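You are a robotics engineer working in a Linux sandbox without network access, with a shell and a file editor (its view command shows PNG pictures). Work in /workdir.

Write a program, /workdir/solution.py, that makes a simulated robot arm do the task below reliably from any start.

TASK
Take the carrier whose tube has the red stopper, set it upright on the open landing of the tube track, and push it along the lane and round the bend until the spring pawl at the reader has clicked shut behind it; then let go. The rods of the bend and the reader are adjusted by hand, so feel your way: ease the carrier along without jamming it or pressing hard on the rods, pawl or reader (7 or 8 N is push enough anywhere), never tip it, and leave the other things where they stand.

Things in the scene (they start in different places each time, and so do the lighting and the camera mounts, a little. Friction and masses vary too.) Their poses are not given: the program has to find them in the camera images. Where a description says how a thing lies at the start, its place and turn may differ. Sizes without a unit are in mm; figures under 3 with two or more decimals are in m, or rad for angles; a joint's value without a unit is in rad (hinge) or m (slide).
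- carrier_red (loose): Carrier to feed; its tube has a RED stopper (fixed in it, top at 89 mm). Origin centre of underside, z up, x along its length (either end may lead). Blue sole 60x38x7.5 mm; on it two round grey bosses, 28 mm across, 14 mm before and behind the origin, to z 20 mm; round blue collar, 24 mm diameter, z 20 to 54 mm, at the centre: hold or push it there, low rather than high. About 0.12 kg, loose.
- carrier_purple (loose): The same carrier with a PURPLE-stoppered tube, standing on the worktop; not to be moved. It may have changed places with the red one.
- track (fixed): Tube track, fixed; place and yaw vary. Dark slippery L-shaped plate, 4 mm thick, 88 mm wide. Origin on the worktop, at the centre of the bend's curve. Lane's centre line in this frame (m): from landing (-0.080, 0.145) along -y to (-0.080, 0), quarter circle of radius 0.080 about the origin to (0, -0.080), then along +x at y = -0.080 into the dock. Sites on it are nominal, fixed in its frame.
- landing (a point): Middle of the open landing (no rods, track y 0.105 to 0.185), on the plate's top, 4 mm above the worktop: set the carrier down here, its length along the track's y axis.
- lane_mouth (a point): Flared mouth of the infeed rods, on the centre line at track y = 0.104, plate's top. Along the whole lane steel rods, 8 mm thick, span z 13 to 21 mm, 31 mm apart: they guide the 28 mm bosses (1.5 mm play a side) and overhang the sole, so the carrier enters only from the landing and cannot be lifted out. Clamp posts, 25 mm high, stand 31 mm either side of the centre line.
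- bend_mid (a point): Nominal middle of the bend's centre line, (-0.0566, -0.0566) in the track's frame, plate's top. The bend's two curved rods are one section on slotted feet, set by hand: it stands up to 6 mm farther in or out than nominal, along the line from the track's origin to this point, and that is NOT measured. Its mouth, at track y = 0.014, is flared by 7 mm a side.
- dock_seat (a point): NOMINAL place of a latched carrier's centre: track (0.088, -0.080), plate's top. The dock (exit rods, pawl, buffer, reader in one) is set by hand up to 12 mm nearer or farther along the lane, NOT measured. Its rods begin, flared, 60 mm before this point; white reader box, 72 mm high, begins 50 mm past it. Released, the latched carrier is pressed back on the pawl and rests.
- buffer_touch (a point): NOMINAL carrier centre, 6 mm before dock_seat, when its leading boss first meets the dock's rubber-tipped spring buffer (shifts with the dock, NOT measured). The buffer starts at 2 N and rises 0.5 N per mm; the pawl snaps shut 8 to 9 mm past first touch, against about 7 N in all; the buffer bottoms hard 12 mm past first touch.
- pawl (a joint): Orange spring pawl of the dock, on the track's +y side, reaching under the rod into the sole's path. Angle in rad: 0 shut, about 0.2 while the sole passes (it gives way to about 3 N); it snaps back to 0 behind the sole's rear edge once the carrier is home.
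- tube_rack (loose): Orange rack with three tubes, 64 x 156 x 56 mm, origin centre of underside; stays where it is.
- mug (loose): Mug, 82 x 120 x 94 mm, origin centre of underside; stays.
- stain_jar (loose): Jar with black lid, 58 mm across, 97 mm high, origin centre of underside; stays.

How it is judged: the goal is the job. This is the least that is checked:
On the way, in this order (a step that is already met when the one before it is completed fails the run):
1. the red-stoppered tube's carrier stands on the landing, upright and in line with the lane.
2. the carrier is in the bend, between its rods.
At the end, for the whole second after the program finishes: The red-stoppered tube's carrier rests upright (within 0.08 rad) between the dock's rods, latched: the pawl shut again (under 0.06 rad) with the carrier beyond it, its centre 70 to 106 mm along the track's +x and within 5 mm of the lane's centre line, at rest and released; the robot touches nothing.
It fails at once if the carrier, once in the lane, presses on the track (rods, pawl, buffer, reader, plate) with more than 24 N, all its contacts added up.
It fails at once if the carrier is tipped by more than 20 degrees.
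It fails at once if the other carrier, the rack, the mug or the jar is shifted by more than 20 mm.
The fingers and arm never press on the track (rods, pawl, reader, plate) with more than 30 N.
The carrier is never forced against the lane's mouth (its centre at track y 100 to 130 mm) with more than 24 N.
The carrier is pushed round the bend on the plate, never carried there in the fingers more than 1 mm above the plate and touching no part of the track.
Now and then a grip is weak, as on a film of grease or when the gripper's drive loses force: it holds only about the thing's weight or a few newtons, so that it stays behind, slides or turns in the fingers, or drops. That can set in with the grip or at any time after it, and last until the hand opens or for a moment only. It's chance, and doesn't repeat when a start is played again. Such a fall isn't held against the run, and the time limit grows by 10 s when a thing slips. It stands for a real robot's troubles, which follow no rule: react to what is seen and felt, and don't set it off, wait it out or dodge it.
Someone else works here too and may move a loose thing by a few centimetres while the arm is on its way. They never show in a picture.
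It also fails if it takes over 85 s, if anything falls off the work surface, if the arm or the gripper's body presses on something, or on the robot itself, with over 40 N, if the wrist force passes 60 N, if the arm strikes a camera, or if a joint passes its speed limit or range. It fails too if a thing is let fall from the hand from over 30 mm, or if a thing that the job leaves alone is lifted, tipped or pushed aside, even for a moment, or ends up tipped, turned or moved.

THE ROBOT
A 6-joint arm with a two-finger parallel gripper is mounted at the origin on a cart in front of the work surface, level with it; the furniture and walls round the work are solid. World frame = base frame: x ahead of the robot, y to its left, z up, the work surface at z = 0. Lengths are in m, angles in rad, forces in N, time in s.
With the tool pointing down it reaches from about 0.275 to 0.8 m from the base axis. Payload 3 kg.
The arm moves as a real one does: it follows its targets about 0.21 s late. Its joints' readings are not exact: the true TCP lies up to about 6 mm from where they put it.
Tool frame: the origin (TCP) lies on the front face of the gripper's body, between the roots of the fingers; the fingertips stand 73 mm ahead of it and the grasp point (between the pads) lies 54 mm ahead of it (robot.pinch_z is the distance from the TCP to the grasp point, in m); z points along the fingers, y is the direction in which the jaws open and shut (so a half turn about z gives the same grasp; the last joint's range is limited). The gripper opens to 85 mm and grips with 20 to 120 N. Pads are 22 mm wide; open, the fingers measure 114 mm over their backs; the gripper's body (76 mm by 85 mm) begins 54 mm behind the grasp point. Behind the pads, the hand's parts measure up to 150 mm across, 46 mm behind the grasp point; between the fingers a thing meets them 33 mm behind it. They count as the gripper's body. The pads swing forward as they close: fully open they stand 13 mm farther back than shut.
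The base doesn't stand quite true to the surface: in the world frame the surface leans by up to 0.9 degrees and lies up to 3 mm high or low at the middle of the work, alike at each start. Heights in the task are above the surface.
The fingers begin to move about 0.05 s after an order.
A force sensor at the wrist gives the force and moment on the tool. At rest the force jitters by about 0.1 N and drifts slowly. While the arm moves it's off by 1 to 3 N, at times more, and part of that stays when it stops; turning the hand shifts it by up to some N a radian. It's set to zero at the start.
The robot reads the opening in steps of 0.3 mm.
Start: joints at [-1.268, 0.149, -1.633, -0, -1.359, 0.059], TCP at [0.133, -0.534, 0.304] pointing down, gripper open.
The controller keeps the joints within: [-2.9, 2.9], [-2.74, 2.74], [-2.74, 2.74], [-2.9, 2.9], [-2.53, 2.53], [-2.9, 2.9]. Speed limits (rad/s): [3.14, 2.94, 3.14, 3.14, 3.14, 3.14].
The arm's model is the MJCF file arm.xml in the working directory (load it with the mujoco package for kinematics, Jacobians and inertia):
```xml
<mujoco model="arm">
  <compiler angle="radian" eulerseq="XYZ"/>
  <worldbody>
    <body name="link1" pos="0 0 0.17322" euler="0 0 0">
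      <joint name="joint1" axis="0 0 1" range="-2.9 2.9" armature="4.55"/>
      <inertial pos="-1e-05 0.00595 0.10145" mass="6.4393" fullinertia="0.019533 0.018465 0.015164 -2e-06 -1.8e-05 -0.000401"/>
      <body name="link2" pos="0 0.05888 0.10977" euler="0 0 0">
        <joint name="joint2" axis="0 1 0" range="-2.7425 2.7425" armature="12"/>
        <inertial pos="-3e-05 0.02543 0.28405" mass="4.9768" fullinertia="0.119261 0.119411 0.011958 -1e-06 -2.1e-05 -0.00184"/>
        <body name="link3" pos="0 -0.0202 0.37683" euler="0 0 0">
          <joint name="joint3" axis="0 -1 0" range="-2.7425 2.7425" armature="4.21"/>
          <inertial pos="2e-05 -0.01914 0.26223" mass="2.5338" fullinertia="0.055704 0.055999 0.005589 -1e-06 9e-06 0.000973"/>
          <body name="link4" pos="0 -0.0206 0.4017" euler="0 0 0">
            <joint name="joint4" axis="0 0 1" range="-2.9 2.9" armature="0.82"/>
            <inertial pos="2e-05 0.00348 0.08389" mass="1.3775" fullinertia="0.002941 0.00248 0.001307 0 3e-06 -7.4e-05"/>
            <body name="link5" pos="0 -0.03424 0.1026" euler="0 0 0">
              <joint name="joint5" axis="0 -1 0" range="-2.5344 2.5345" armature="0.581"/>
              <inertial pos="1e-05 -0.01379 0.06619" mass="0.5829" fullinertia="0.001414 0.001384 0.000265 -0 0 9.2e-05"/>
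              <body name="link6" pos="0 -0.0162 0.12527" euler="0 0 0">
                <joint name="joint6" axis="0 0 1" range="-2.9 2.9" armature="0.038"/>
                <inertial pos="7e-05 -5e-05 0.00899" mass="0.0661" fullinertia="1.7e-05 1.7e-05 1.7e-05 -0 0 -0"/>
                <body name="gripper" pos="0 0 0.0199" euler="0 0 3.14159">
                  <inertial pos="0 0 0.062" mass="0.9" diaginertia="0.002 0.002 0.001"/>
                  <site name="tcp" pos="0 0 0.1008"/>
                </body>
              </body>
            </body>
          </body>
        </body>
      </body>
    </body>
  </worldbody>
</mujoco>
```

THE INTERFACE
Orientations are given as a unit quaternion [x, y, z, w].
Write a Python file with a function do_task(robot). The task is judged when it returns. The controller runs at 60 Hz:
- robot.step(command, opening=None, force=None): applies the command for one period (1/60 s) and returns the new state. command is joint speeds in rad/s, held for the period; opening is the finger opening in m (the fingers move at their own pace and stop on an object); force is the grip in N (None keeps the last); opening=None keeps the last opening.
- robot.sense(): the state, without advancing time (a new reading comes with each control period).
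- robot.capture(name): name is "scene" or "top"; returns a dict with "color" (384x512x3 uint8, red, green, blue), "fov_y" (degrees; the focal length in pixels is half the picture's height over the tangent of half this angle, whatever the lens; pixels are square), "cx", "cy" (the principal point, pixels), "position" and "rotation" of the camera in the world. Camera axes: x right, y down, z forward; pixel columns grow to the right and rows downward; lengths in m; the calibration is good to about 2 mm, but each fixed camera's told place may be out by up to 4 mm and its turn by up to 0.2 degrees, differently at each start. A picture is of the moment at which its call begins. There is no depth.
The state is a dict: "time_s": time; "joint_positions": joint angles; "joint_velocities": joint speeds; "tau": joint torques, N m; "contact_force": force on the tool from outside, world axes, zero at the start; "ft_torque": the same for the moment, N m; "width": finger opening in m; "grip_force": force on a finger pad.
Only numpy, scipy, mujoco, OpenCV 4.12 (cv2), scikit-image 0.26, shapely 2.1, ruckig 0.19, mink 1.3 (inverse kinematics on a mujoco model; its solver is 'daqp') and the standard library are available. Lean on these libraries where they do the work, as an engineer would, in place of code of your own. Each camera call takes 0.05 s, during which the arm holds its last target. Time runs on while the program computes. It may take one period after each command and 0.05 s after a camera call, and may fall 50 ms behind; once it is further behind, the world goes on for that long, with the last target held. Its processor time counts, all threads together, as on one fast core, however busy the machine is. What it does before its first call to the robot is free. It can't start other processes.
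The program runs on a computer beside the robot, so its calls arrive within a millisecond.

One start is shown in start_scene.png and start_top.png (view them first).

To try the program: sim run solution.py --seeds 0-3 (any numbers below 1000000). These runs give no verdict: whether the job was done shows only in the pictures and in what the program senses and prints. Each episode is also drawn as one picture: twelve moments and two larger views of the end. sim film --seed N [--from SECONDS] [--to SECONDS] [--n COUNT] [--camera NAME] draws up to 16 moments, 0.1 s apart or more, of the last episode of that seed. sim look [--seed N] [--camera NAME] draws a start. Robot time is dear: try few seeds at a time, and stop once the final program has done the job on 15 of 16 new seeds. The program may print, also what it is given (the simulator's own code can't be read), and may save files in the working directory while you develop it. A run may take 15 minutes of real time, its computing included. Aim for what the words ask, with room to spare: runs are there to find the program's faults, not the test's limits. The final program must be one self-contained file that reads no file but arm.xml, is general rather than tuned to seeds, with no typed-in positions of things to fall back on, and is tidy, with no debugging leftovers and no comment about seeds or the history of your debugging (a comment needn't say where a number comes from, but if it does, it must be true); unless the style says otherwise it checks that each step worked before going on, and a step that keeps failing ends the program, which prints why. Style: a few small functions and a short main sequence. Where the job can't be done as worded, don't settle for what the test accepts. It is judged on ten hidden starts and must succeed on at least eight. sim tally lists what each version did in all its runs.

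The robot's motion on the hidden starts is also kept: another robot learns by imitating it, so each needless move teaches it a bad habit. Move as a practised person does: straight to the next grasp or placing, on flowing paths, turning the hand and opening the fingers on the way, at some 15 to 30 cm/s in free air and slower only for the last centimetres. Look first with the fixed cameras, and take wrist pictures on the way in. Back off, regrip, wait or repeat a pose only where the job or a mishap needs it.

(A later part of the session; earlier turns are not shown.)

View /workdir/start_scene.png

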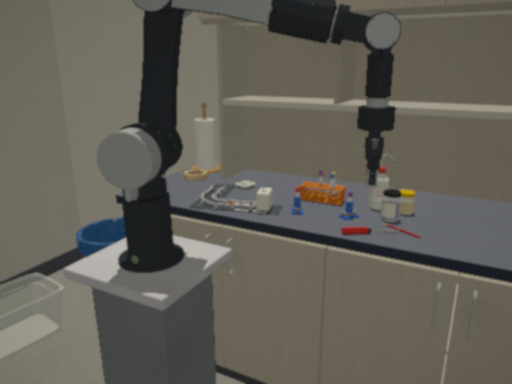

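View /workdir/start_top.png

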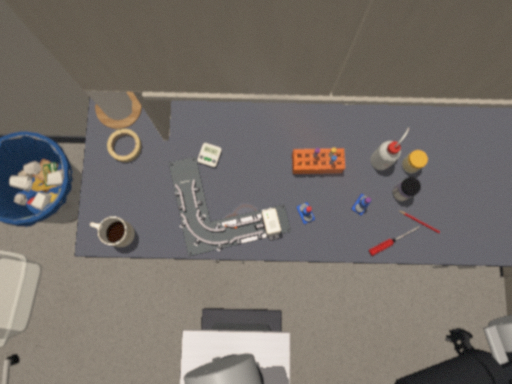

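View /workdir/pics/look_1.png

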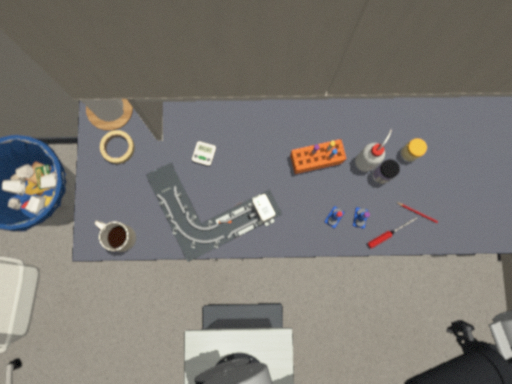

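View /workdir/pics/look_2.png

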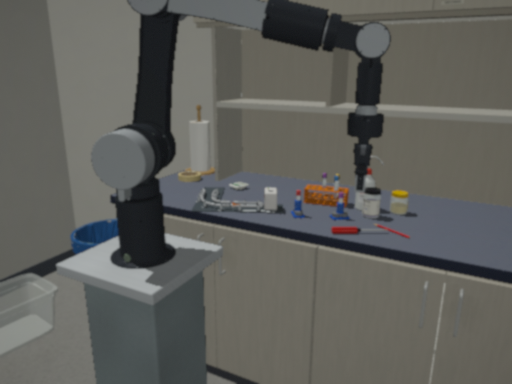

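```bash
cd /workdir; mkdir -p data; cat > grab.py <<'E'
import pickle, time, os, numpy as np
def do_task(robot):
    s=robot.sense()
    d={n:[robot.capture(n) for _ in range(2)] for n in ("top","scene")}
    d['s']=s
    k=len(os.listdir('data'))
    tag="%.4f"%d['top'][0]['position'][0]
    pickle.dump(d,open('data/g_%s.pkl'%tag,'wb'))
    print(tag, s, [a for a in dir(robot) if a[0]!='_'], robot.pinch_z)
    for n in ("top","scene"):
        print({k:v for k,v in d[n][0].items() if k!='color'})
E
sim run grab.py --seeds 0-7; ls data pics
```

```text
seed 0: ran (1.5 s)
  peaks (forces smoothed over 0.04 s; joint_speed as a share of its limit): {'wrist_N': 0.01, 'joint_speed': 0.0}
  printed:
    0.3438 {'time_s': 0.0, 'joint_positions': array([-1.26812333e+00,  1.49606772e-01, -1.63352924e+00,  7.83700280e-05,
           -1.35949688e+00,  5.88819664e-02]), 'joint_velocities': array([ 0.00049885, -0.00047925, -0.00087831, -0.00058147, -0.00181958,
           -0.00031301]), 'tau': array([ 4.24328963e-01, -2.54491846e+01,  2.01008759e+01, -6.85476864e-01,
           -2.57753011e-02,  1.14514592e-02]), 'contact_force': array([0., 0., 0.]), 'ft_torque': array([-7.18616723e-05, -1.01111669e-03,  6.11635000e-04]), 'grip_force': 0.0, 'width': 0.08533999999999999} ['IKError', 'capture', 'pinch_z', 'sense', 'step'] 0.0539
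    {'fov_y': 47.629677064600145, 'cx': 253.5176518948546, 'cy': 199.25186076075397, 'position': array([ 0.34377796, -0.01759794,  1.33500879]), 'rotation': array([ 0.70637077, -0.70295238,  0.06172744, -0.05556981])}
    {'fov_y': 49.13345399696744, 'cx': 257.5877597407541, 'cy': 193.5579172237866, 'position': array([-0.77039669, -0.74318918,  0.49272798]), 'rotation': array([ 0.68152732, -0.42799857,  0.29965365, -0.51239186])}
seed 1: ran (1.5 s)
  peaks (forces smoothed over 0.04 s; joint_speed as a share of its limit): {'wrist_N': 0.01, 'joint_speed': 0.0}
  printed:
    0.3460 {'time_s': 0.0, 'joint_positions': array([-1.26811497e+00,  1.49614437e-01, -1.63354091e+00,  7.00443191e-05,
           -1.35949452e+00,  5.89040903e-02]), 'joint_velocities': array([-3.91321352e-04,  1.48266680e-04, -6.88447143e-04, -9.92983588e-05,
            6.57501153e-04,  8.10188669e-04]), 'tau': array([ 4.30486948e-01, -2.54864219e+01,  2.01149306e+01, -6.81259697e-01,
            5.60441740e-03,  2.65368370e-02]), 'contact_force': array([0., 0., 0.]), 'ft_torque': array([0.01171942, 0.00781249, 0.00441601]), 'grip_force': 0.0, 'width': 0.08533999999999999} ['IKError', 'capture', 'pinch_z', 'sense', 'step'] 0.0539
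    {'fov_y': 47.629677064600145, 'cx': 253.5176518948546, 'cy': 199.25186076075397, 'position': array([ 0.34598759, -0.02906265,  1.33215822]), 'rotation': array([-0.69887437,  0.71171182, -0.05468205,  0.04528544])}
    {'fov_y': 49.13345399696744, 'cx': 257.5877597407541, 'cy': 193.5579172237866, 'position': array([-0.75502908, -0.72535909,  0.4969795 ]), 'rotation': array([ 0.68760175, -0.41849956,  0.3061771 , -0.50824949])}
seed 2: ran (1.5 s)
  peaks (forces smoothed over 0.04 s; joint_speed as a share of its limit): {'wrist_N': 0.01, 'joint_speed': 0.0}
  printed:
    0.3309 {'time_s': 0.0, 'joint_positions': array([-1.26810371e+00,  1.49614724e-01, -1.63353553e+00,  7.75900376e-05,
           -1.35950362e+00,  5.89108007e-02]), 'joint_velocities': array([-5.51848139e-04, -6.55438249e-04,  1.22939005e-03,  4.18725592e-04,
            3.37609498e-05, -1.25954308e-03]), 'tau': array([ 4.24430977e-01, -2.55114532e+01,  2.00997662e+01, -6.86042966e-01,
           -2.31986052e-02, -2.03626433e-02]), 'contact_force': array([0., 0., 0.]), 'ft_torque': array([-0.00017991,  0.00170258,  0.0012839 ]), 'grip_force': 0.0, 'width': 0.08533999999999999} ['IKError', 'capture', 'pinch_z', 'sense', 'step'] 0.0539
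    {'fov_y': 47.629677064600145, 'cx': 253.5176518948546, 'cy': 199.25186076075397, 'position': array([ 0.3308802 , -0.03545239,  1.35904959]), 'rotation': array([-0.69460472,  0.71490836, -0.05740316,  0.05599289])}
    {'fov_y': 49.13345399696744, 'cx': 257.5877597407541, 'cy': 193.5579172237866, 'position': array([-0.77427251, -0.7450299 ,  0.50337078]), 'rotation': array([ 0.68994677, -0.41724004,  0.30778407, -0.5051269 ])}
seed 3: ran (1.5 s)
  peaks (forces smoothed over 0.04 s; joint_speed as a share of its limit): {'wrist_N': 0.01, 'joint_speed': 0.0}
  printed:
    0.3463 {'time_s': 0.0, 'joint_positions': array([-1.26811182e+00,  1.49613219e-01, -1.63354388e+00,  7.66394981e-05,
           -1.35948326e+00,  5.88996831e-02]), 'joint_velocities': array([-0.00076384,  0.00056452,  0.00055167,  0.00067497, -0.00100053,
           -0.00095725]), 'tau': array([ 4.00663662e-01, -2.55535083e+01,  2.00933687e+01, -6.54184366e-01,
           -9.79838195e-03, -3.97963461e-03]), 'contact_force': array([0., 0., 0.]), 'ft_torque': array([-0.00922605,  0.00144505,  0.00703325]), 'grip_force': 0.0, 'width': 0.08533999999999999} ['IKError', 'capture', 'pinch_z', 'sense', 'step'] 0.0539
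    {'fov_y': 47.629677064600145, 'cx': 253.5176518948546, 'cy': 199.25186076075397, 'position': array([ 0.34629662, -0.03603479,  1.3541763 ]), 'rotation': array([-0.70077271,  0.70951107, -0.05314871,  0.05183498])}
    {'fov_y': 49.13345399696744, 'cx': 257.5877597407541, 'cy': 193.5579172237866, 'position': array([-0.76531413, -0.73377866,  0.50729032]), 'rotation': array([ 0.69586127, -0.40425858,  0.31117426, -0.50549251])}
seed 4: ran (1.5 s)
  peaks (forces smoothed over 0.04 s; joint_speed as a share of its limit): {'wrist_N': 0.01, 'joint_speed': 0.0}
  printed:
    0.3477 {'time_s': 0.0, 'joint_positions': array([-1.26811300e+00,  1.49614789e-01, -1.63353789e+00,  8.33462731e-05,
           -1.35949277e+00,  5.88991129e-02]), 'joint_velocities': array([-2.85543561e-04,  2.26171218e-04,  4.46510362e-05, -6.20318779e-04,
           -1.34037123e-03, -6.80319141e-06]), 'tau': array([ 4.19478650e-01, -2.55334862e+01,  2.00932415e+01, -6.74781807e-01,
           -4.85943672e-02, -1.54468045e-02]), 'contact_force': array([0., 0., 0.]), 'ft_torque': array([ 0.00163663, -0.00306104,  0.01432417]), 'grip_force': 0.0, 'width': 0.08533999999999999} ['IKError', 'capture', 'pinch_z', 'sense', 'step'] 0.0539
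    {'fov_y': 47.629677064600145, 'cx': 253.5176518948546, 'cy': 199.25186076075397, 'position': array([ 0.34773209, -0.03058245,  1.32961553]), 'rotation': array([-0.69386909,  0.71516403, -0.06402516,  0.0546523 ])}
    {'fov_y': 49.13345399696744, 'cx': 257.5877597407541, 'cy': 193.5579172237866, 'position': array([-0.75847713, -0.72229836,  0.51687514]), 'rotation': array([ 0.69294656, -0.42067185,  0.30635736, -0.49900444])}
seed 5: ran (1.5 s)
  peaks (forces smoothed over 0.04 s; joint_speed as a share of its limit): {'wrist_N': 0.01, 'joint_speed': 0.0}
  printed:
    0.3219 {'time_s': 0.0, 'joint_positions': array([-1.26811119e+00,  1.49605920e-01, -1.63354007e+00,  6.38841459e-05,
           -1.35949119e+00,  5.88886031e-02]), 'joint_velocities': array([ 0.00020493,  0.0012799 , -0.00021678, -0.00119465, -0.0003495 ,
           -0.00033325]), 'tau': array([ 4.22287519e-01, -2.55855319e+01,  2.00647987e+01, -6.61693402e-01,
           -5.62159669e-02,  1.33132106e-02]), 'contact_force': array([0., 0., 0.]), 'ft_torque': array([-0.01378545, -0.00484849, -0.00117609]), 'grip_force': 0.0, 'width': 0.08533999999999999} ['IKError', 'capture', 'pinch_z', 'sense', 'step'] 0.0539
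    {'fov_y': 47.629677064600145, 'cx': 253.5176518948546, 'cy': 199.25186076075397, 'position': array([ 0.32193651, -0.02983827,  1.35939515]), 'rotation': array([-0.69823999,  0.71061781, -0.06429725,  0.05787158])}
    {'fov_y': 49.13345399696744, 'cx': 257.5877597407541, 'cy': 193.5579172237866, 'position': array([-0.76442081, -0.71678053,  0.49456776]), 'rotation': array([ 0.6800273 , -0.42152635,  0.30885051, -0.51428569])}
seed 6: ran (1.5 s)
  peaks (forces smoothed over 0.04 s; joint_speed as a share of its limit): {'wrist_N': 0.01, 'joint_speed': 0.0}
  printed:
    0.3306 {'time_s': 0.0, 'joint_positions': array([-1.26812408e+00,  1.49604547e-01, -1.63354037e+00,  7.30511552e-05,
           -1.35950640e+00,  5.89093570e-02]), 'joint_velocities': array([-8.40746604e-04,  1.03119061e-03,  5.05630318e-04, -7.21958775e-04,
           -1.15863161e-03,  8.92321281e-05]), 'tau': array([ 4.10648428e-01, -2.55364834e+01,  2.00978873e+01, -6.48170276e-01,
            3.97833743e-03,  1.27906406e-02]), 'contact_force': array([0., 0., 0.]), 'ft_torque': array([ 0.00170508, -0.00922544,  0.00636128]), 'grip_force': 0.0, 'width': 0.08533999999999999} ['IKError', 'capture', 'pinch_z', 'sense', 'step'] 0.0539
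    {'fov_y': 47.629677064600145, 'cx': 253.5176518948546, 'cy': 199.25186076075397, 'position': array([ 0.33059355, -0.0490647 ,  1.35886976]), 'rotation': array([ 0.7130596 , -0.69670792,  0.05633849, -0.05449829])}
    {'fov_y': 49.13345399696744, 'cx': 257.5877597407541, 'cy': 193.5579172237866, 'position': array([-0.75278589, -0.71683142,  0.51794278]), 'rotation': array([ 0.68416373, -0.42610816,  0.30220847, -0.50894191])}
seed 7: ran (1.5 s)
  peaks (forces smoothed over 0.04 s; joint_speed as a share of its limit): {'wrist_N': 0.01, 'joint_speed': 0.0}
  printed:
    0.3478 {'time_s': 0.0, 'joint_positions': array([-1.26812102e+00,  1.49615075e-01, -1.63354215e+00,  6.06720635e-05,
           -1.35949271e+00,  5.88913117e-02]), 'joint_velocities': array([-6.58172294e-04, -3.00266893e-05,  4.78812047e-04,  7.02054796e-05,
            3.21156110e-04, -1.05709909e-03]), 'tau': array([  0.41874129, -25.50446694,  20.07487066,  -0.62108878,
            -0.04495749,  -0.03939868]), 'contact_force': array([0., 0., 0.]), 'ft_torque': array([ 0.01087149, -0.00378934, -0.01003769]), 'grip_force': 0.0, 'width': 0.08533999999999999} ['IKError', 'capture', 'pinch_z', 'sense', 'step'] 0.0539
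    {'fov_y': 47.629677064600145, 'cx': 253.5176518948546, 'cy': 199.25186076075397, 'position': array([ 0.34775668, -0.01910565,  1.32827002]), 'rotation': array([-0.70023369,  0.70990281, -0.06378317,  0.04052763])}
    {'fov_y': 49.13345399696744, 'cx': 257.5877597407541, 'cy': 193.5579172237866, 'position': array([-0.78381578, -0.73818346,  0.49109373]), 'rotation': array([ 0.6773095 , -0.42368967,  0.31145941, -0.51452108])}
8 run
data:
g_0.3219.pkl
g_0.3306.pkl
g_0.3309.pkl
g_0.3438.pkl
g_0.3460.pkl
g_0.3463.pkl
g_0.3477.pkl
g_0.3478.pkl

pics:
look_1.png
look_2.png
```

```bash
cd /workdir; cat > util.py <<'E'
import pickle,numpy as np,cv2
from scipy.spatial.transform import Rotation as Rot
tags="0.3438 0.3460 0.3309 0.3463 0.3477 0.3219 0.3306 0.3478".split()
D=[pickle.load(open(f'data/g_{t}.pkl','rb')) for t in tags]
def proj(c,P):
    R=Rot.from_quat(c['rotation']).as_matrix(); f=192/np.tan(np.radians(c['fov_y'])/2)
    q=(np.asarray(P)-c['position'])@R
    return np.stack([f*q[...,0]/q[...,2]+c['cx'],f*q[...,1]/q[...,2]+c['cy']],-1)
def ortho(c,x0,x1,y0,y1,z,res):
    X,Y=np.meshgrid(np.arange(x1,x0,-res),np.arange(y1,y0,-res),indexing='ij')
    uv=proj(c,np.stack([X,Y,X*0+z],-1)).astype(np.float32)
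    return cv2.remap(c['color'],uv[...,0],uv[...,1],cv2.INTER_CUBIC)
def save(n,im): cv2.imwrite(n,im[...,::-1])
E
python -c "
from util import *
ims=[ortho(d['top'][0],0.33,0.75,-0.5,0.35,0.004,0.001) for d in D]
save('pics/o.png',np.vstack([np.hstack(ims[i:i+2]) for i in range(0,8,2)]))
c=D[0]['top'][0]['color']
save('pics/z.png',cv2.resize(c[140:270,150:400],None,fx=6,fy=6,interpolation=cv2.INTER_CUBIC))
c=D[0]['scene'][0]['color']
save('pics/z2.png',cv2.resize(c[150:250,170:420],None,fx=6,fy=6,interpolation=cv2.INTER_CUBIC))
print(np.std(D[0]['top'][0]['color']*1.-D[0]['top'][1]['color']))
"
```

View /workdir/pics/o.png

View /workdir/pics/z.png

View /workdir/pics/z2.png

```text
2.2874583701883573
```

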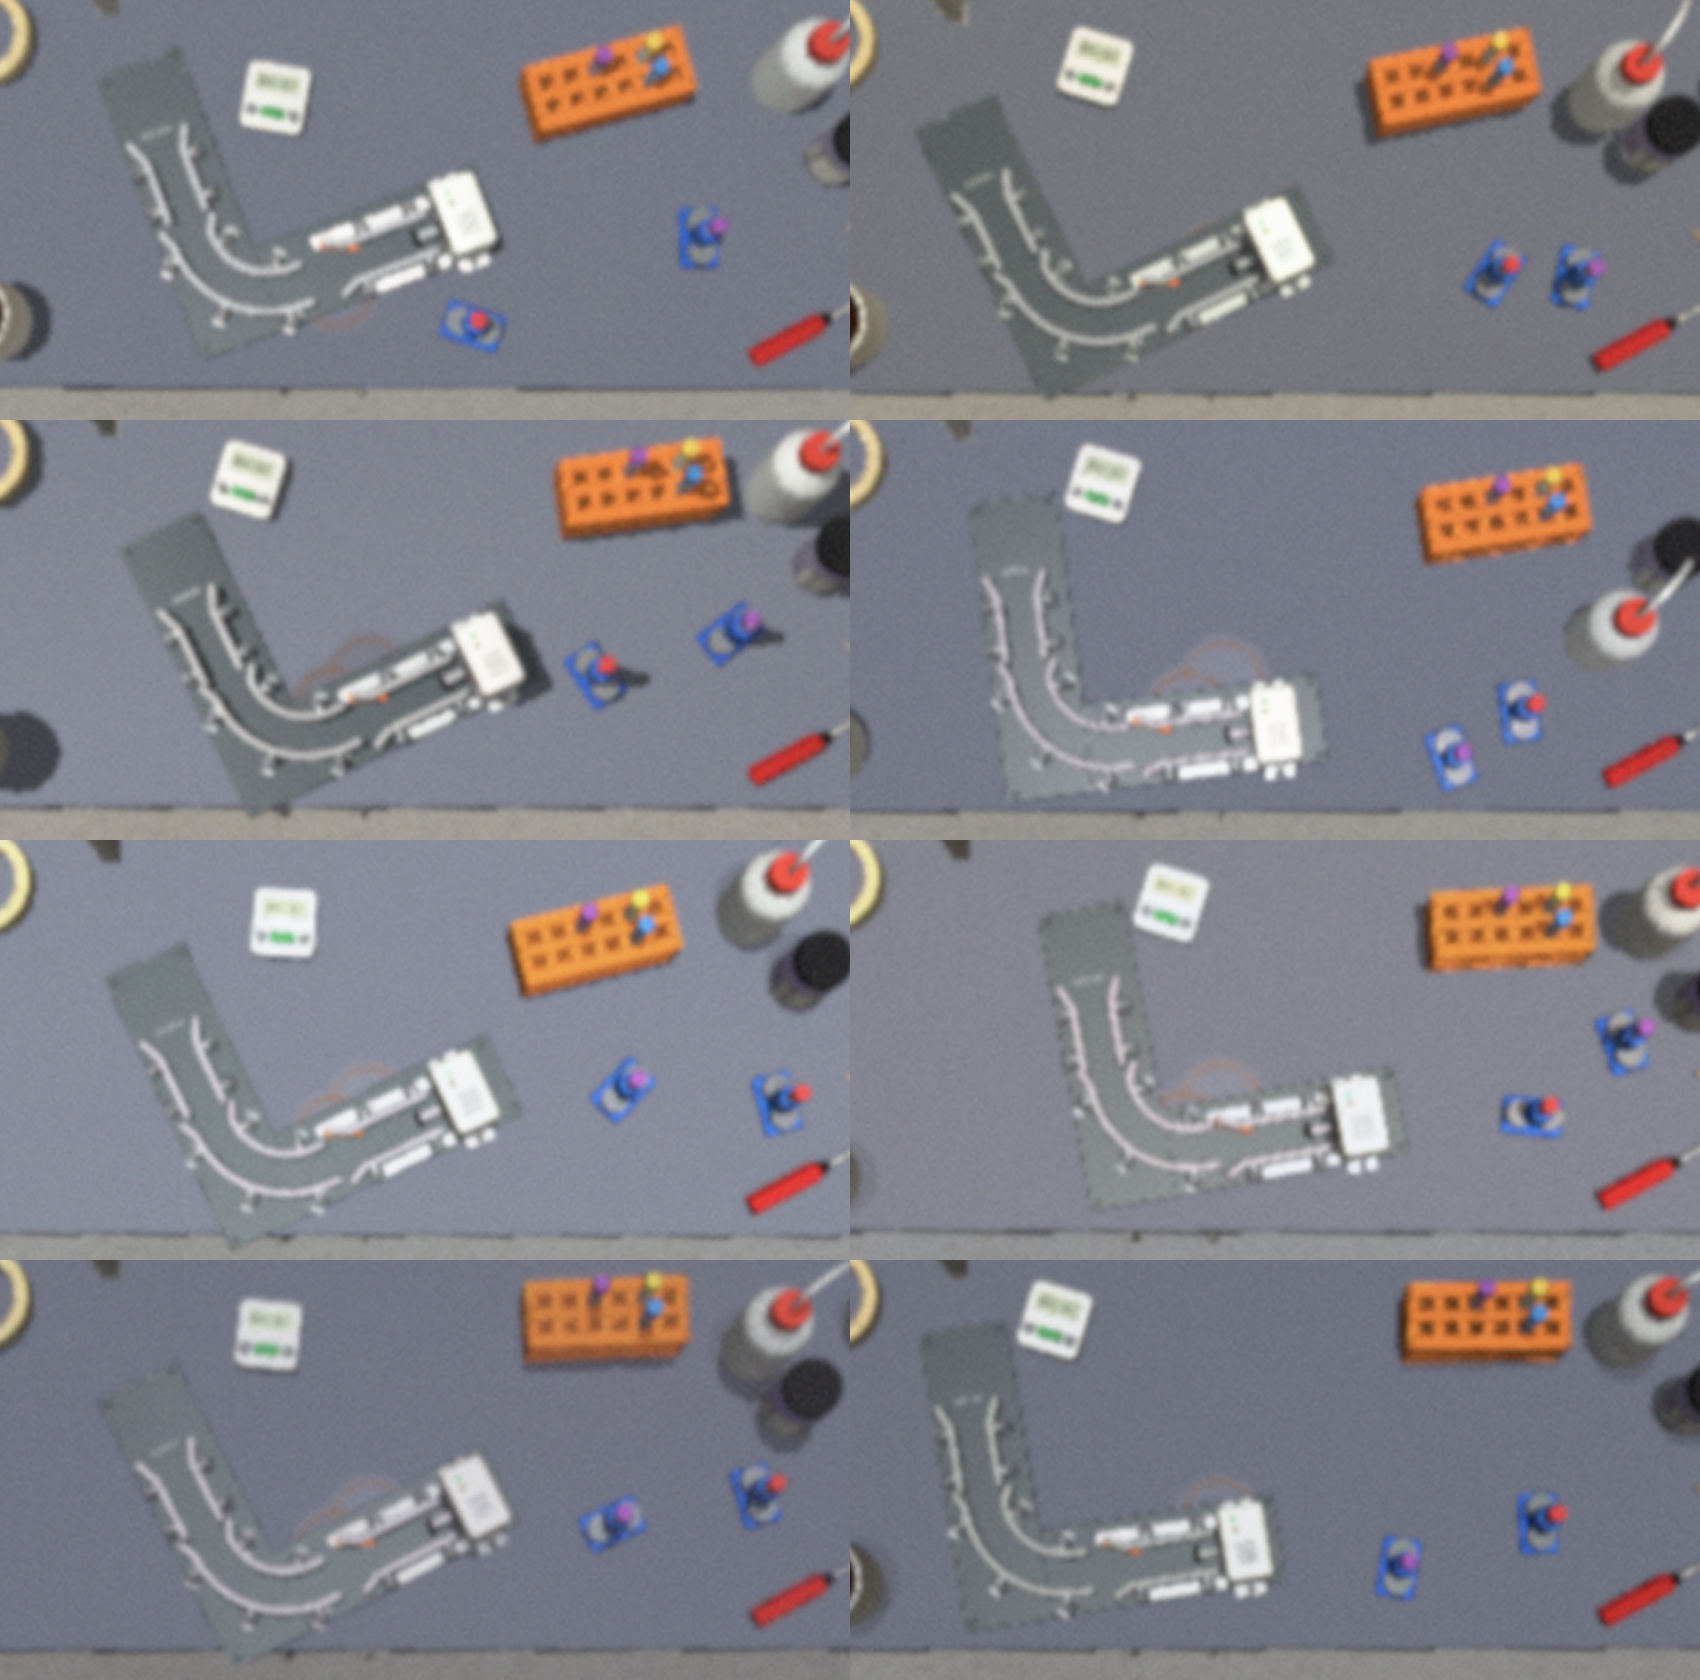

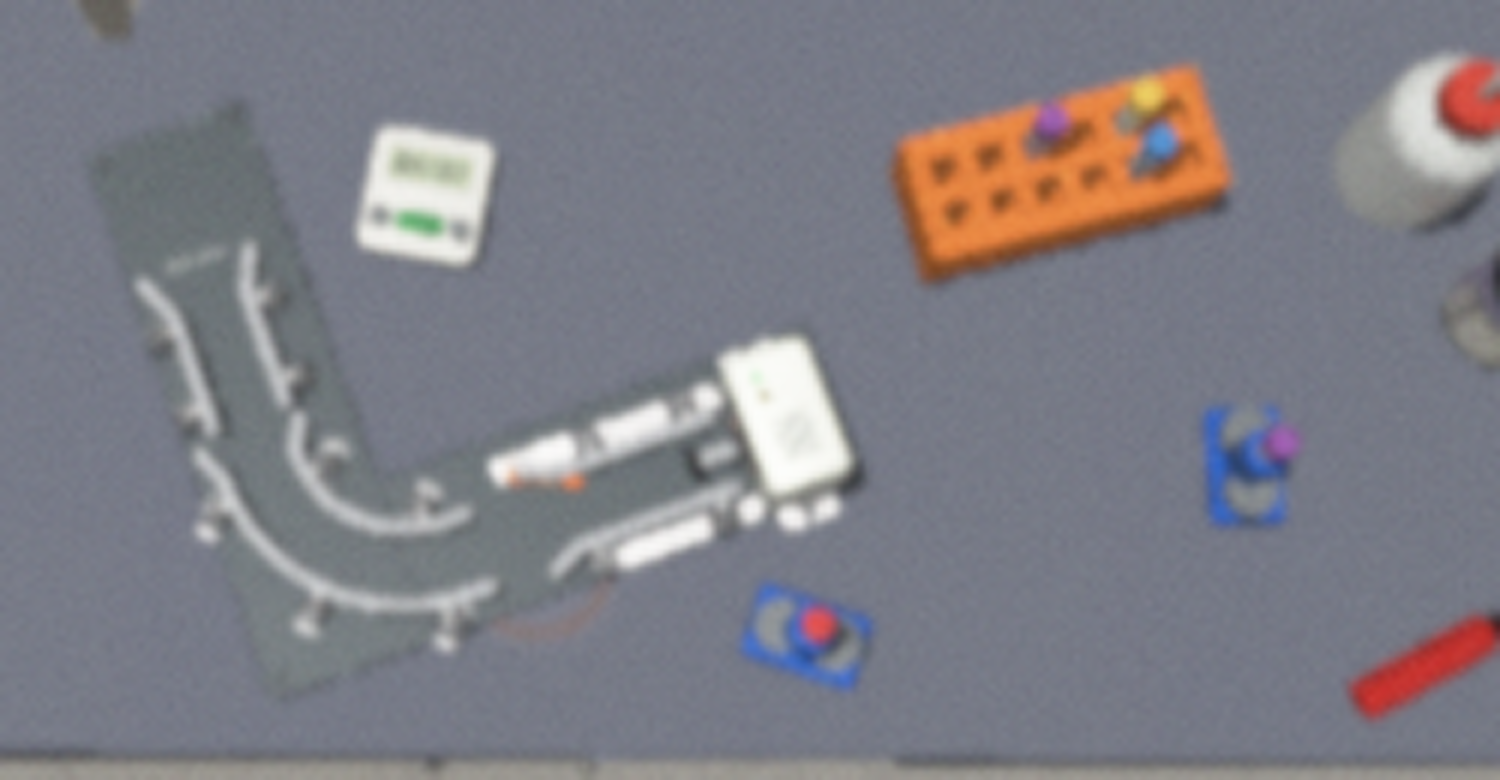

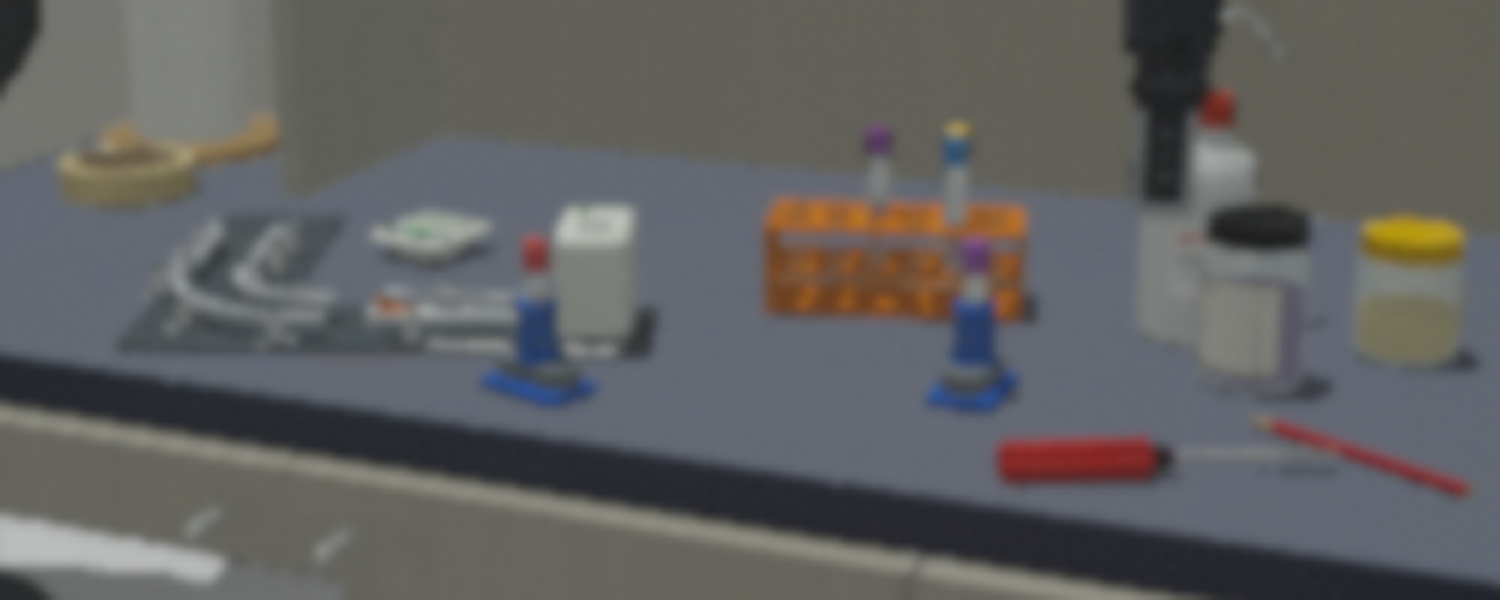

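```bash
cd /workdir; cat > p1.py <<'E'
from util import *
import time
from scipy.optimize import minimize
from scipy.ndimage import map_coordinates
def rot(a): return np.array([[np.cos(a),-np.sin(a)],[np.sin(a),np.cos(a)]])
def rods(bend=0,dock=0,off=0.0195):
    P=[]
    for s in (-1,1):
        y=np.arange(0.025,0.08,0.003); P.append(np.c_[y*0-0.08+s*off,y])
        a=np.radians(np.arange(190,272,2.5)); P.append((0.08+s*off)*np.c_[np.cos(a),np.sin(a)]-bend*0.7071)
        x=np.arange(0.06,0.12,0.003); P.append(np.c_[x+dock,x*0-0.08+s*off])
    return np.vstack(P)
out=[];poses=[]
for d in D:
    c=d['top'][0]; t=time.time()
    g=c['color'].min(2).astype(np.float32)
    ridge=cv2.GaussianBlur(g,(0,0),0.7)-cv2.GaussianBlur(g,(0,0),2.5)
    res=0.004
    X,Y=np.meshgrid(np.arange(0.15,0.95,res),np.arange(-0.65,0.65,res),indexing='ij')
    uv=proj(c,np.stack([X,Y,X*0+.019],-1)).astype(np.float32)
    o=np.clip(cv2.remap(ridge,uv[...,0],uv[...,1],cv2.INTER_LINEAR),-15,15)
    best=[]
    for a in np.radians(np.arange(0,360,4)):
        T=np.zeros((81,81),np.float32)
        ij=np.round(rods()@rot(a).T/res+40).astype(int); T[ij[:,0],ij[:,1]]=1
        T=cv2.GaussianBlur(T,(0,0),1.)
        m=cv2.matchTemplate(o,T,cv2.TM_CCORR)/T.sum(); i,j=np.unravel_index(m.argmax(),m.shape)
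        best.append((m.max(),X[i+40,j+40],Y[i+40,j+40],a))
    best.sort(reverse=True); b=best[0]
    def cost(p):
        P=rods(p[3])@rot(p[2]).T+p[:2]; uv=proj(c,np.c_[P,P[:,0]*0+.018])
        return -np.minimum(map_coordinates(ridge,uv.T[::-1],order=1),40).mean()
    x0=np.array([*b[1:],0]); r=minimize(cost,x0,method='Nelder-Mead',options=dict(initial_simplex=np.vstack([x0,x0+np.diag([.003,.003,.03,.003])]),xatol=1e-4,fatol=1e-2))
    p=r.x; print(np.round([x[0] for x in best[:8]],1),p.round(4),np.degrees(p[2]),r.fun,time.time()-t)
    poses.append(p)
    x,y=np.meshgrid(np.arange(-.14,.22,.0004),np.arange(.2,-.14,-.0004))
    P=np.stack([x,y],-1)@rot(p[2]).T+p[:2]; uv=proj(c,np.dstack([P,x*0+.018])).astype(np.float32)
    im=cv2.remap(c['color'],uv[...,0],uv[...,1],cv2.INTER_CUBIC); 
    for q in rods(p[3]): cv2.circle(im,(int((q[0]+.14)/.0004),int((.2-q[1])/.0004)),2,(255,0,0),-1)
    for k in np.arange(-.14,.22,.02): cv2.putText(im,'%d'%round(k*1000),(int((k+.14)/.0004),840),0,.4,(255,255,0)); cv2.line(im,(int((k+.14)/.0004),0),(int((k+.14)/.0004),850),(90,90,0))
    for k in np.arange(-.14,.22,.02): cv2.putText(im,'%d'%round(k*1000),(0,int((.2-k)/.0004)),0,.4,(255,255,0)); cv2.line(im,(0,int((.2-k)/.0004)),(900,int((.2-k)/.0004)),(90,90,0))
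    out.append(im)
save('pics/t.png',np.vstack([np.hstack(out[0:2]),np.hstack(out[3:5])]))
# static background registration
ims=[ortho(d['top'][0],0.3,0.85,-0.8,0.65,0.0,0.001) for d in D]
save('pics/o.png',np.vstack([np.mean(ims,0).astype(np.uint8),ims[0],ims[3]]))
E
python p1.py
```

View /workdir/pics/t.png

View /workdir/pics/o.png

```text
[7.1 6.6 6.2 5.9 4.1 3.8 3.7 3.6] [0.5433 0.0799 5.0817 0.006 ] 291.15989918953596 -25.59214973449707 0.24369215965270996
[8.1 7.3 6.9 5.3 5.3 4.5 4.3 3.9] [ 5.0690e-01  1.0030e-01  5.1632e+00 -1.5000e-03] 295.8306517279797 -22.030004501342773 0.17665553092956543
[8.3 7.6 6.8 5.4 5.2 4.4 4.4 4.1] [ 5.1040e-01  4.6300e-02  5.1636e+00 -3.5000e-03] 295.85044477565555 -28.334062576293945 0.16448116302490234
[6.5 6.4 5.4 5.1 4.1 4.1 3.9 3.4] [ 5.0130e-01  9.1600e-02  4.8493e+00 -1.6000e-03] 277.846171522854 -16.298553466796875 0.12079858779907227
[8.2 7.4 6.8 5.5 4.7 4.3 4.1 4.1] [4.9760e-01 6.2400e-02 5.1628e+00 1.4000e-03] 295.8040883314825 -24.71277618408203 0.1261765956878662
[7.4 6.7 6.2 5.7 5.  4.2 4.2 4.1] [ 0.5167  0.0135  4.9025 -0.0052] 280.89320609767 -20.250431060791016 0.12275981903076172
[8.2 8.1 6.8 6.  4.7 4.3 4.2 3.8] [5.0040e-01 6.5600e-02 5.1863e+00 1.0000e-03] 297.1521599208579 -21.523681640625 0.11151266098022461
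[6.7 6.3 5.7 4.7 4.5 3.9 3.7 3.6] [ 5.1650e-01  1.3630e-01  4.8793e+00 -1.1000e-03] 279.56065633814995 -17.608890533447266 0.17798757553100586
```

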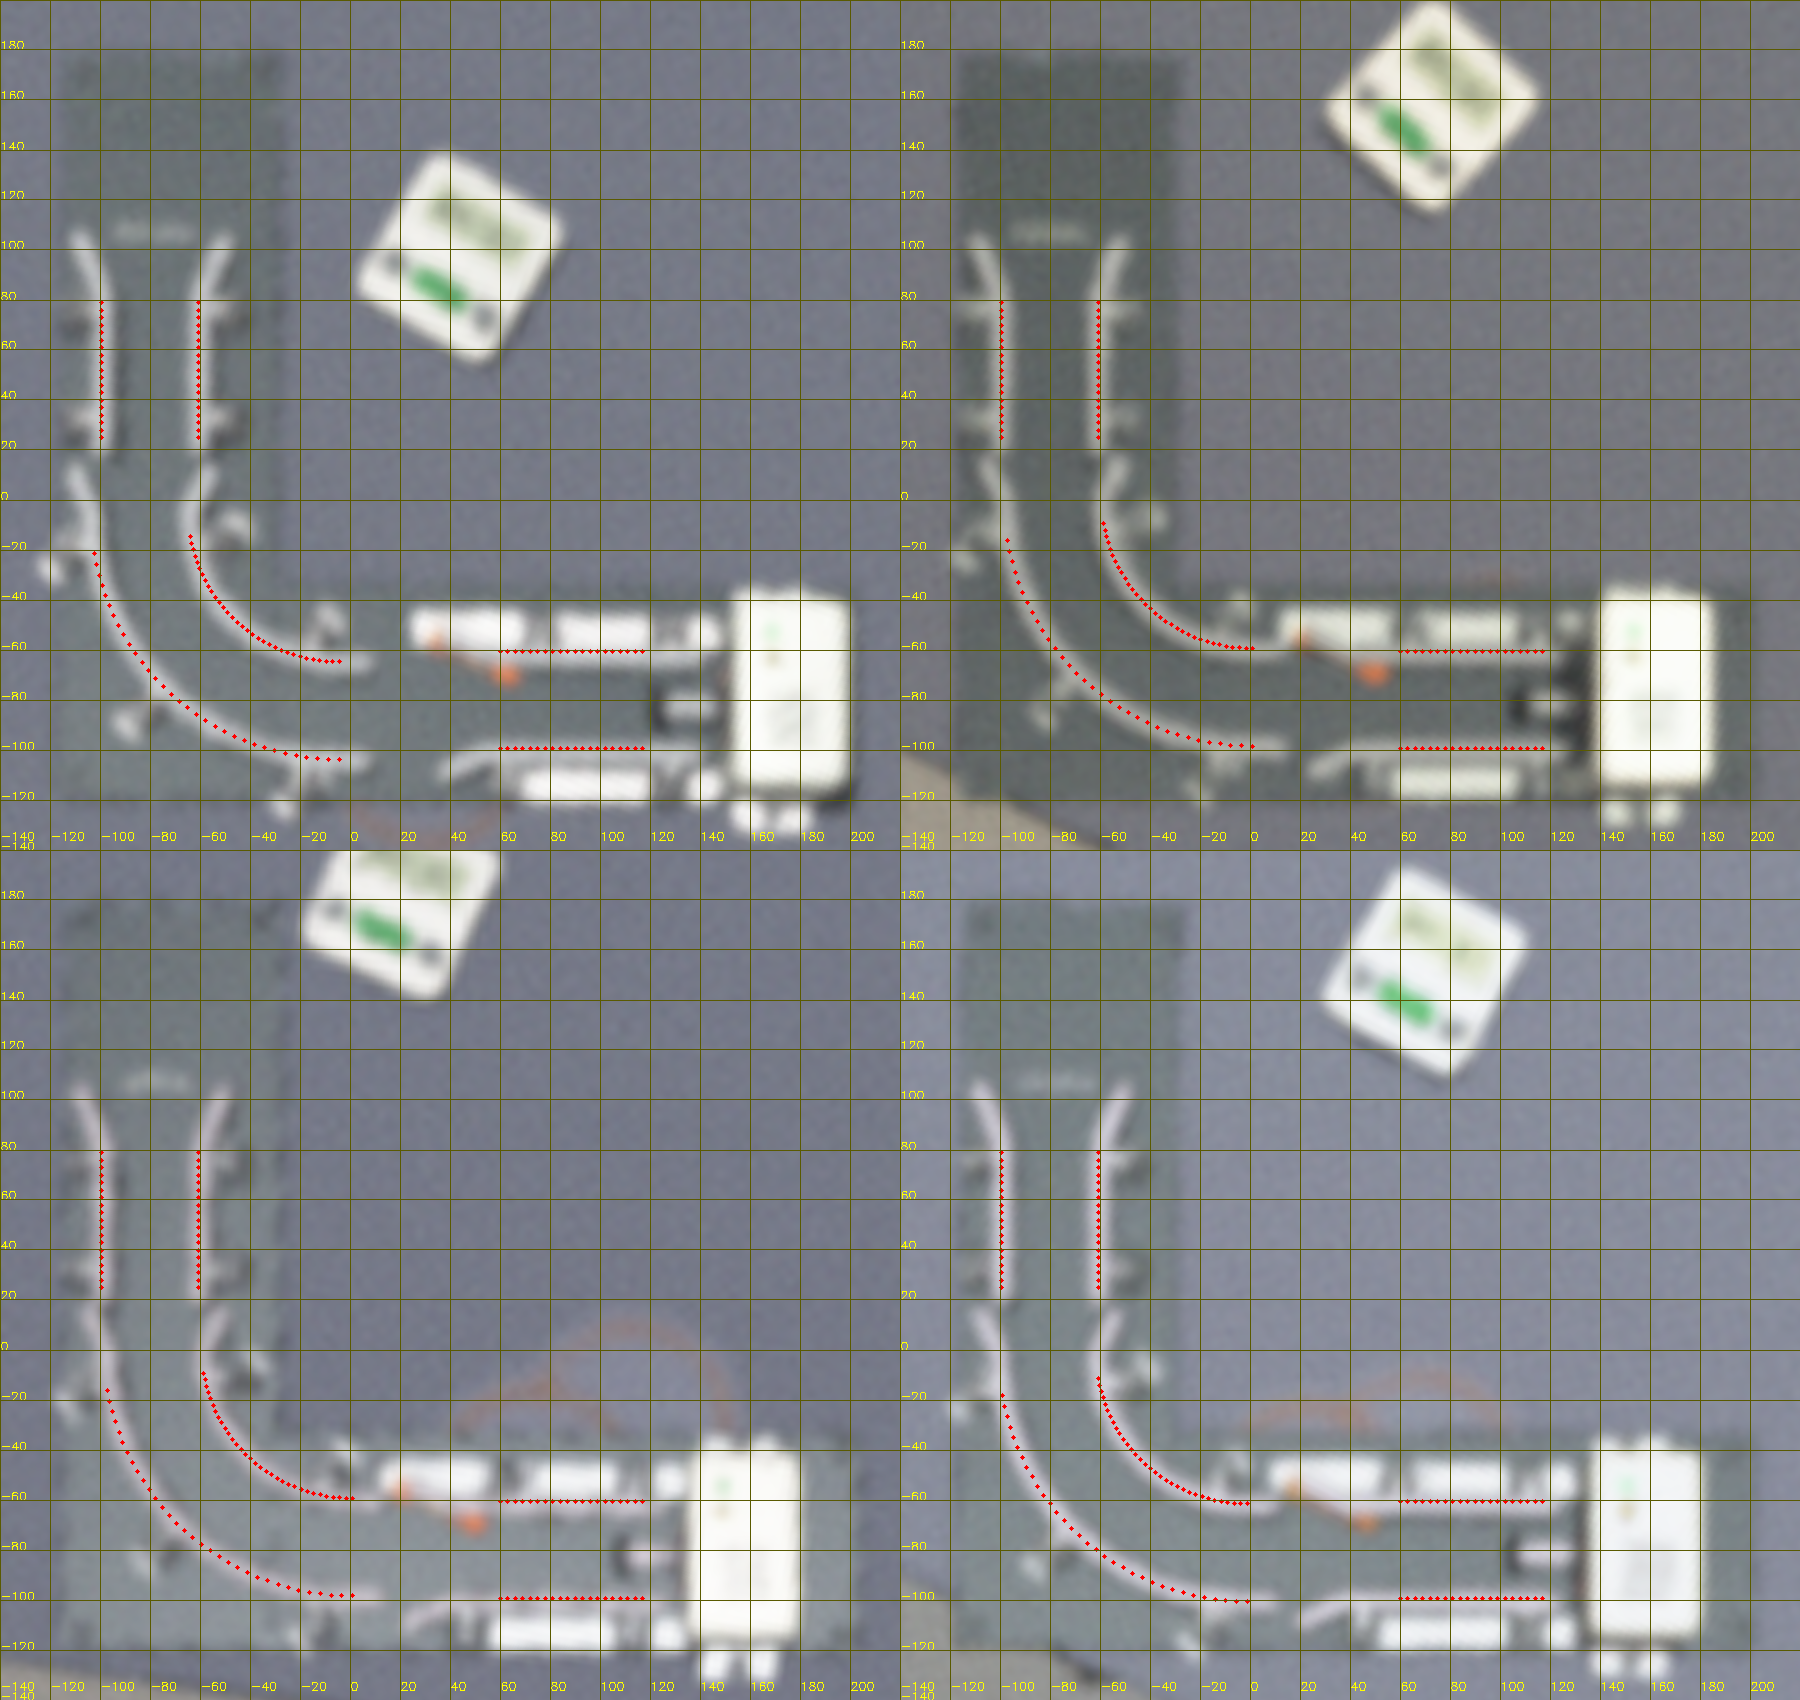

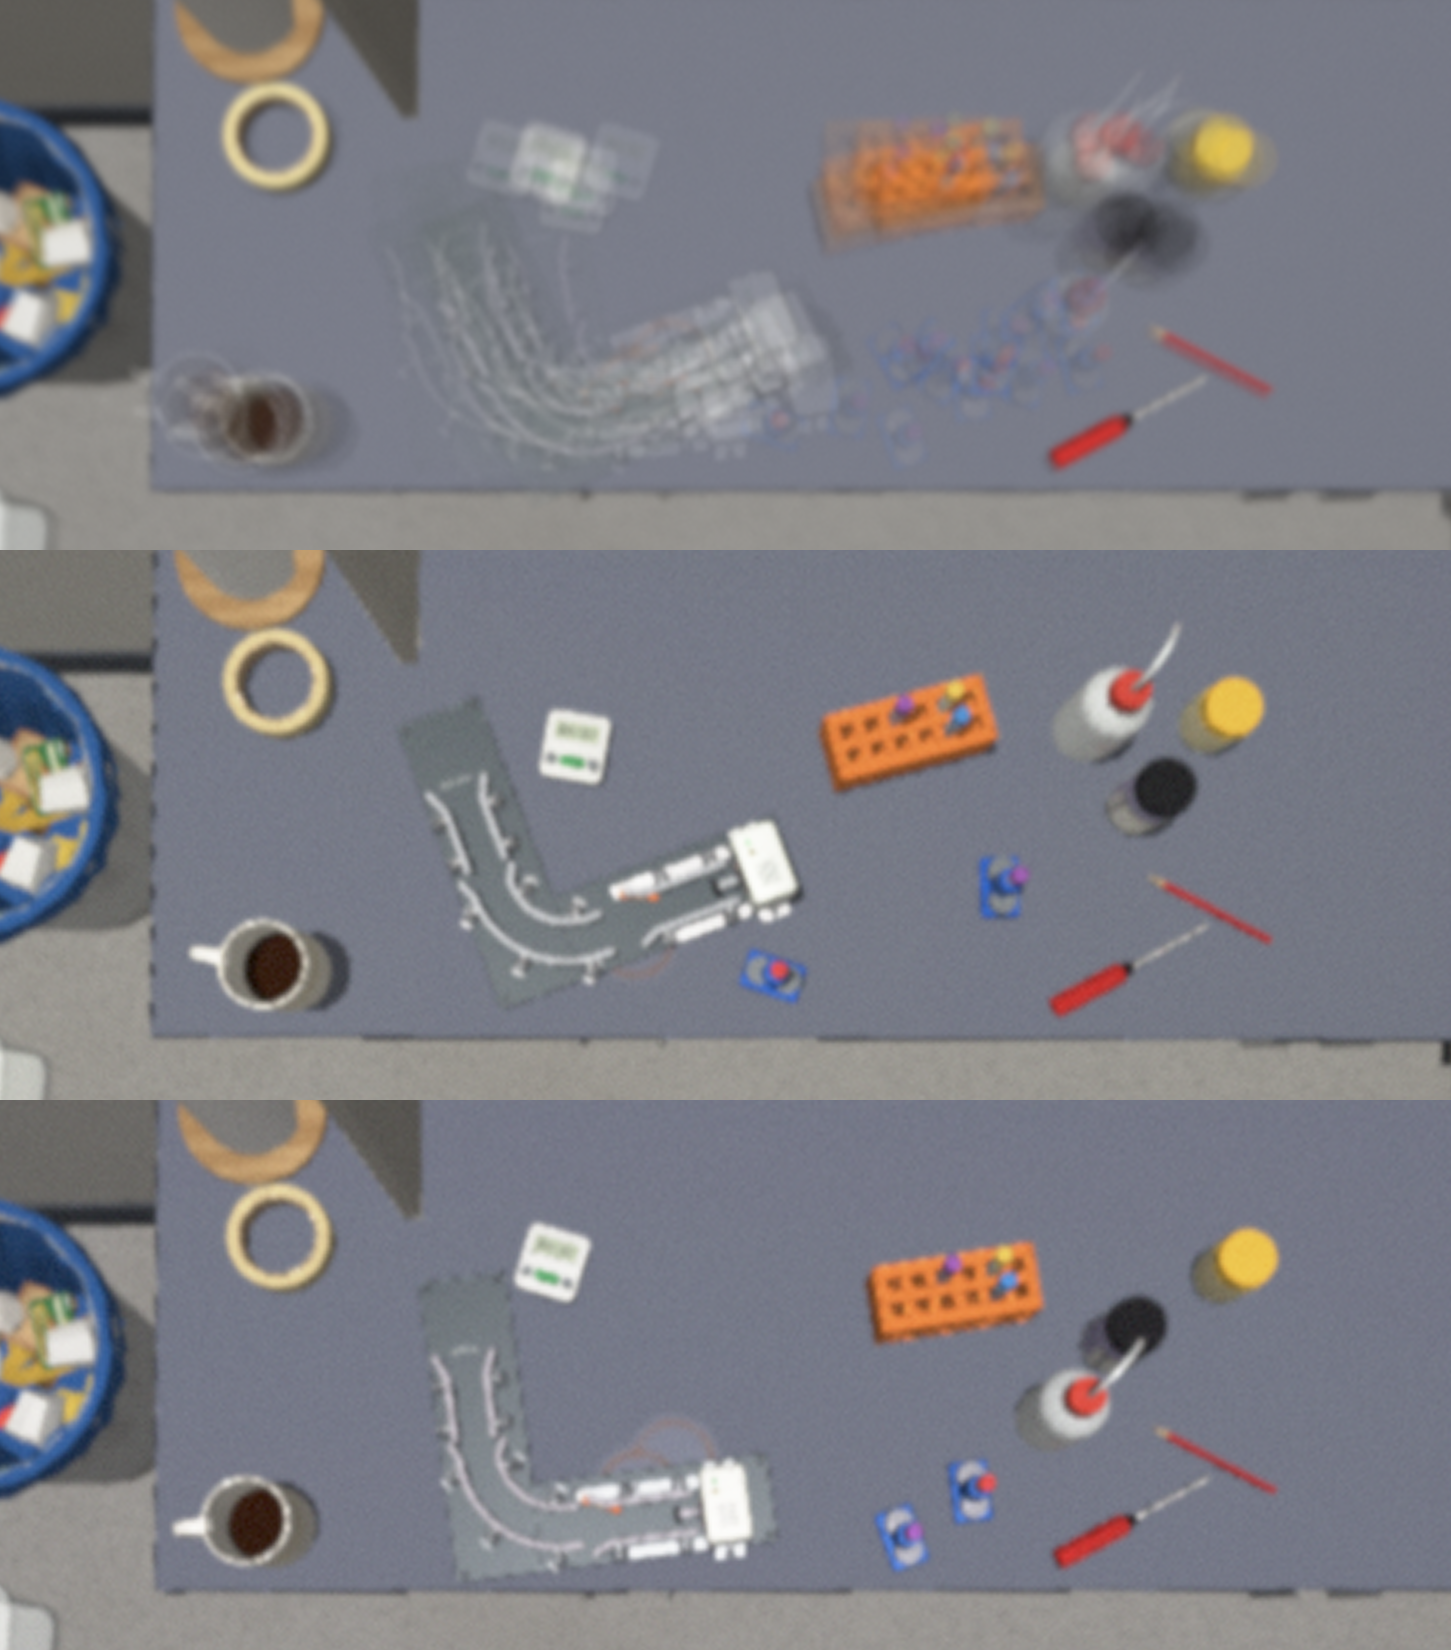

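```bash
cd /workdir; for s in $(seq 100 139); do sim look --seed $s --camera top >/dev/null; done; python -c "
from util import *
ims=[cv2.imread(f'pics/look_{s}.png')[90:275,120:450] for s in range(100,140)]
cv2.imwrite('pics/m.png',np.vstack([np.hstack(ims[i:i+5]) for i in range(0,40,5)]))
c=D[0]['scene'][0]
im=cv2.resize(c['color'][0:250,150:420],None,fx=5,fy=5,interpolation=cv2.INTER_CUBIC)
im=np.clip(im*1.6,0,255).astype(np.uint8)
for x,col in ((0.735,(255,0,0)),(0.80,(0,255,0))):
  for z in np.arange(0,.7,.05):
    u=(proj(c,[x,.24,z])+.5-[150,0])*5; cv2.circle(im,tuple(u.astype(int)),3,col,-1)
  for y in np.arange(-.5,.25,.05):
    u=(proj(c,[x,y,.35])+.5-[150,0])*5; cv2.circle(im,tuple(u.astype(int)),3,col,-1)
save('pics/z2.png',im)
"
```

View /workdir/pics/m.png

View /workdir/pics/z2.png

```text
[ WARN:0@0.410] global loadsave.cpp:275 findDecoder imread_('pics/look_100.png'): can't open/read file: check file path/integrity
Traceback (most recent call last):
  File "<string>", line 3, in <module>
    ims=[cv2.imread(f'pics/look_{s}.png')[90:275,120:450] for s in range(100,140)]
         ~~~~~~~~~~~~~~~~~~~~~~~~~~~~~~~~^^^^^^^^^^^^^^^^
TypeError: 'NoneType' object is not subscriptable
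```

```text
The path /workdir/pics/m.png does not exist. Please provide a valid path.
```

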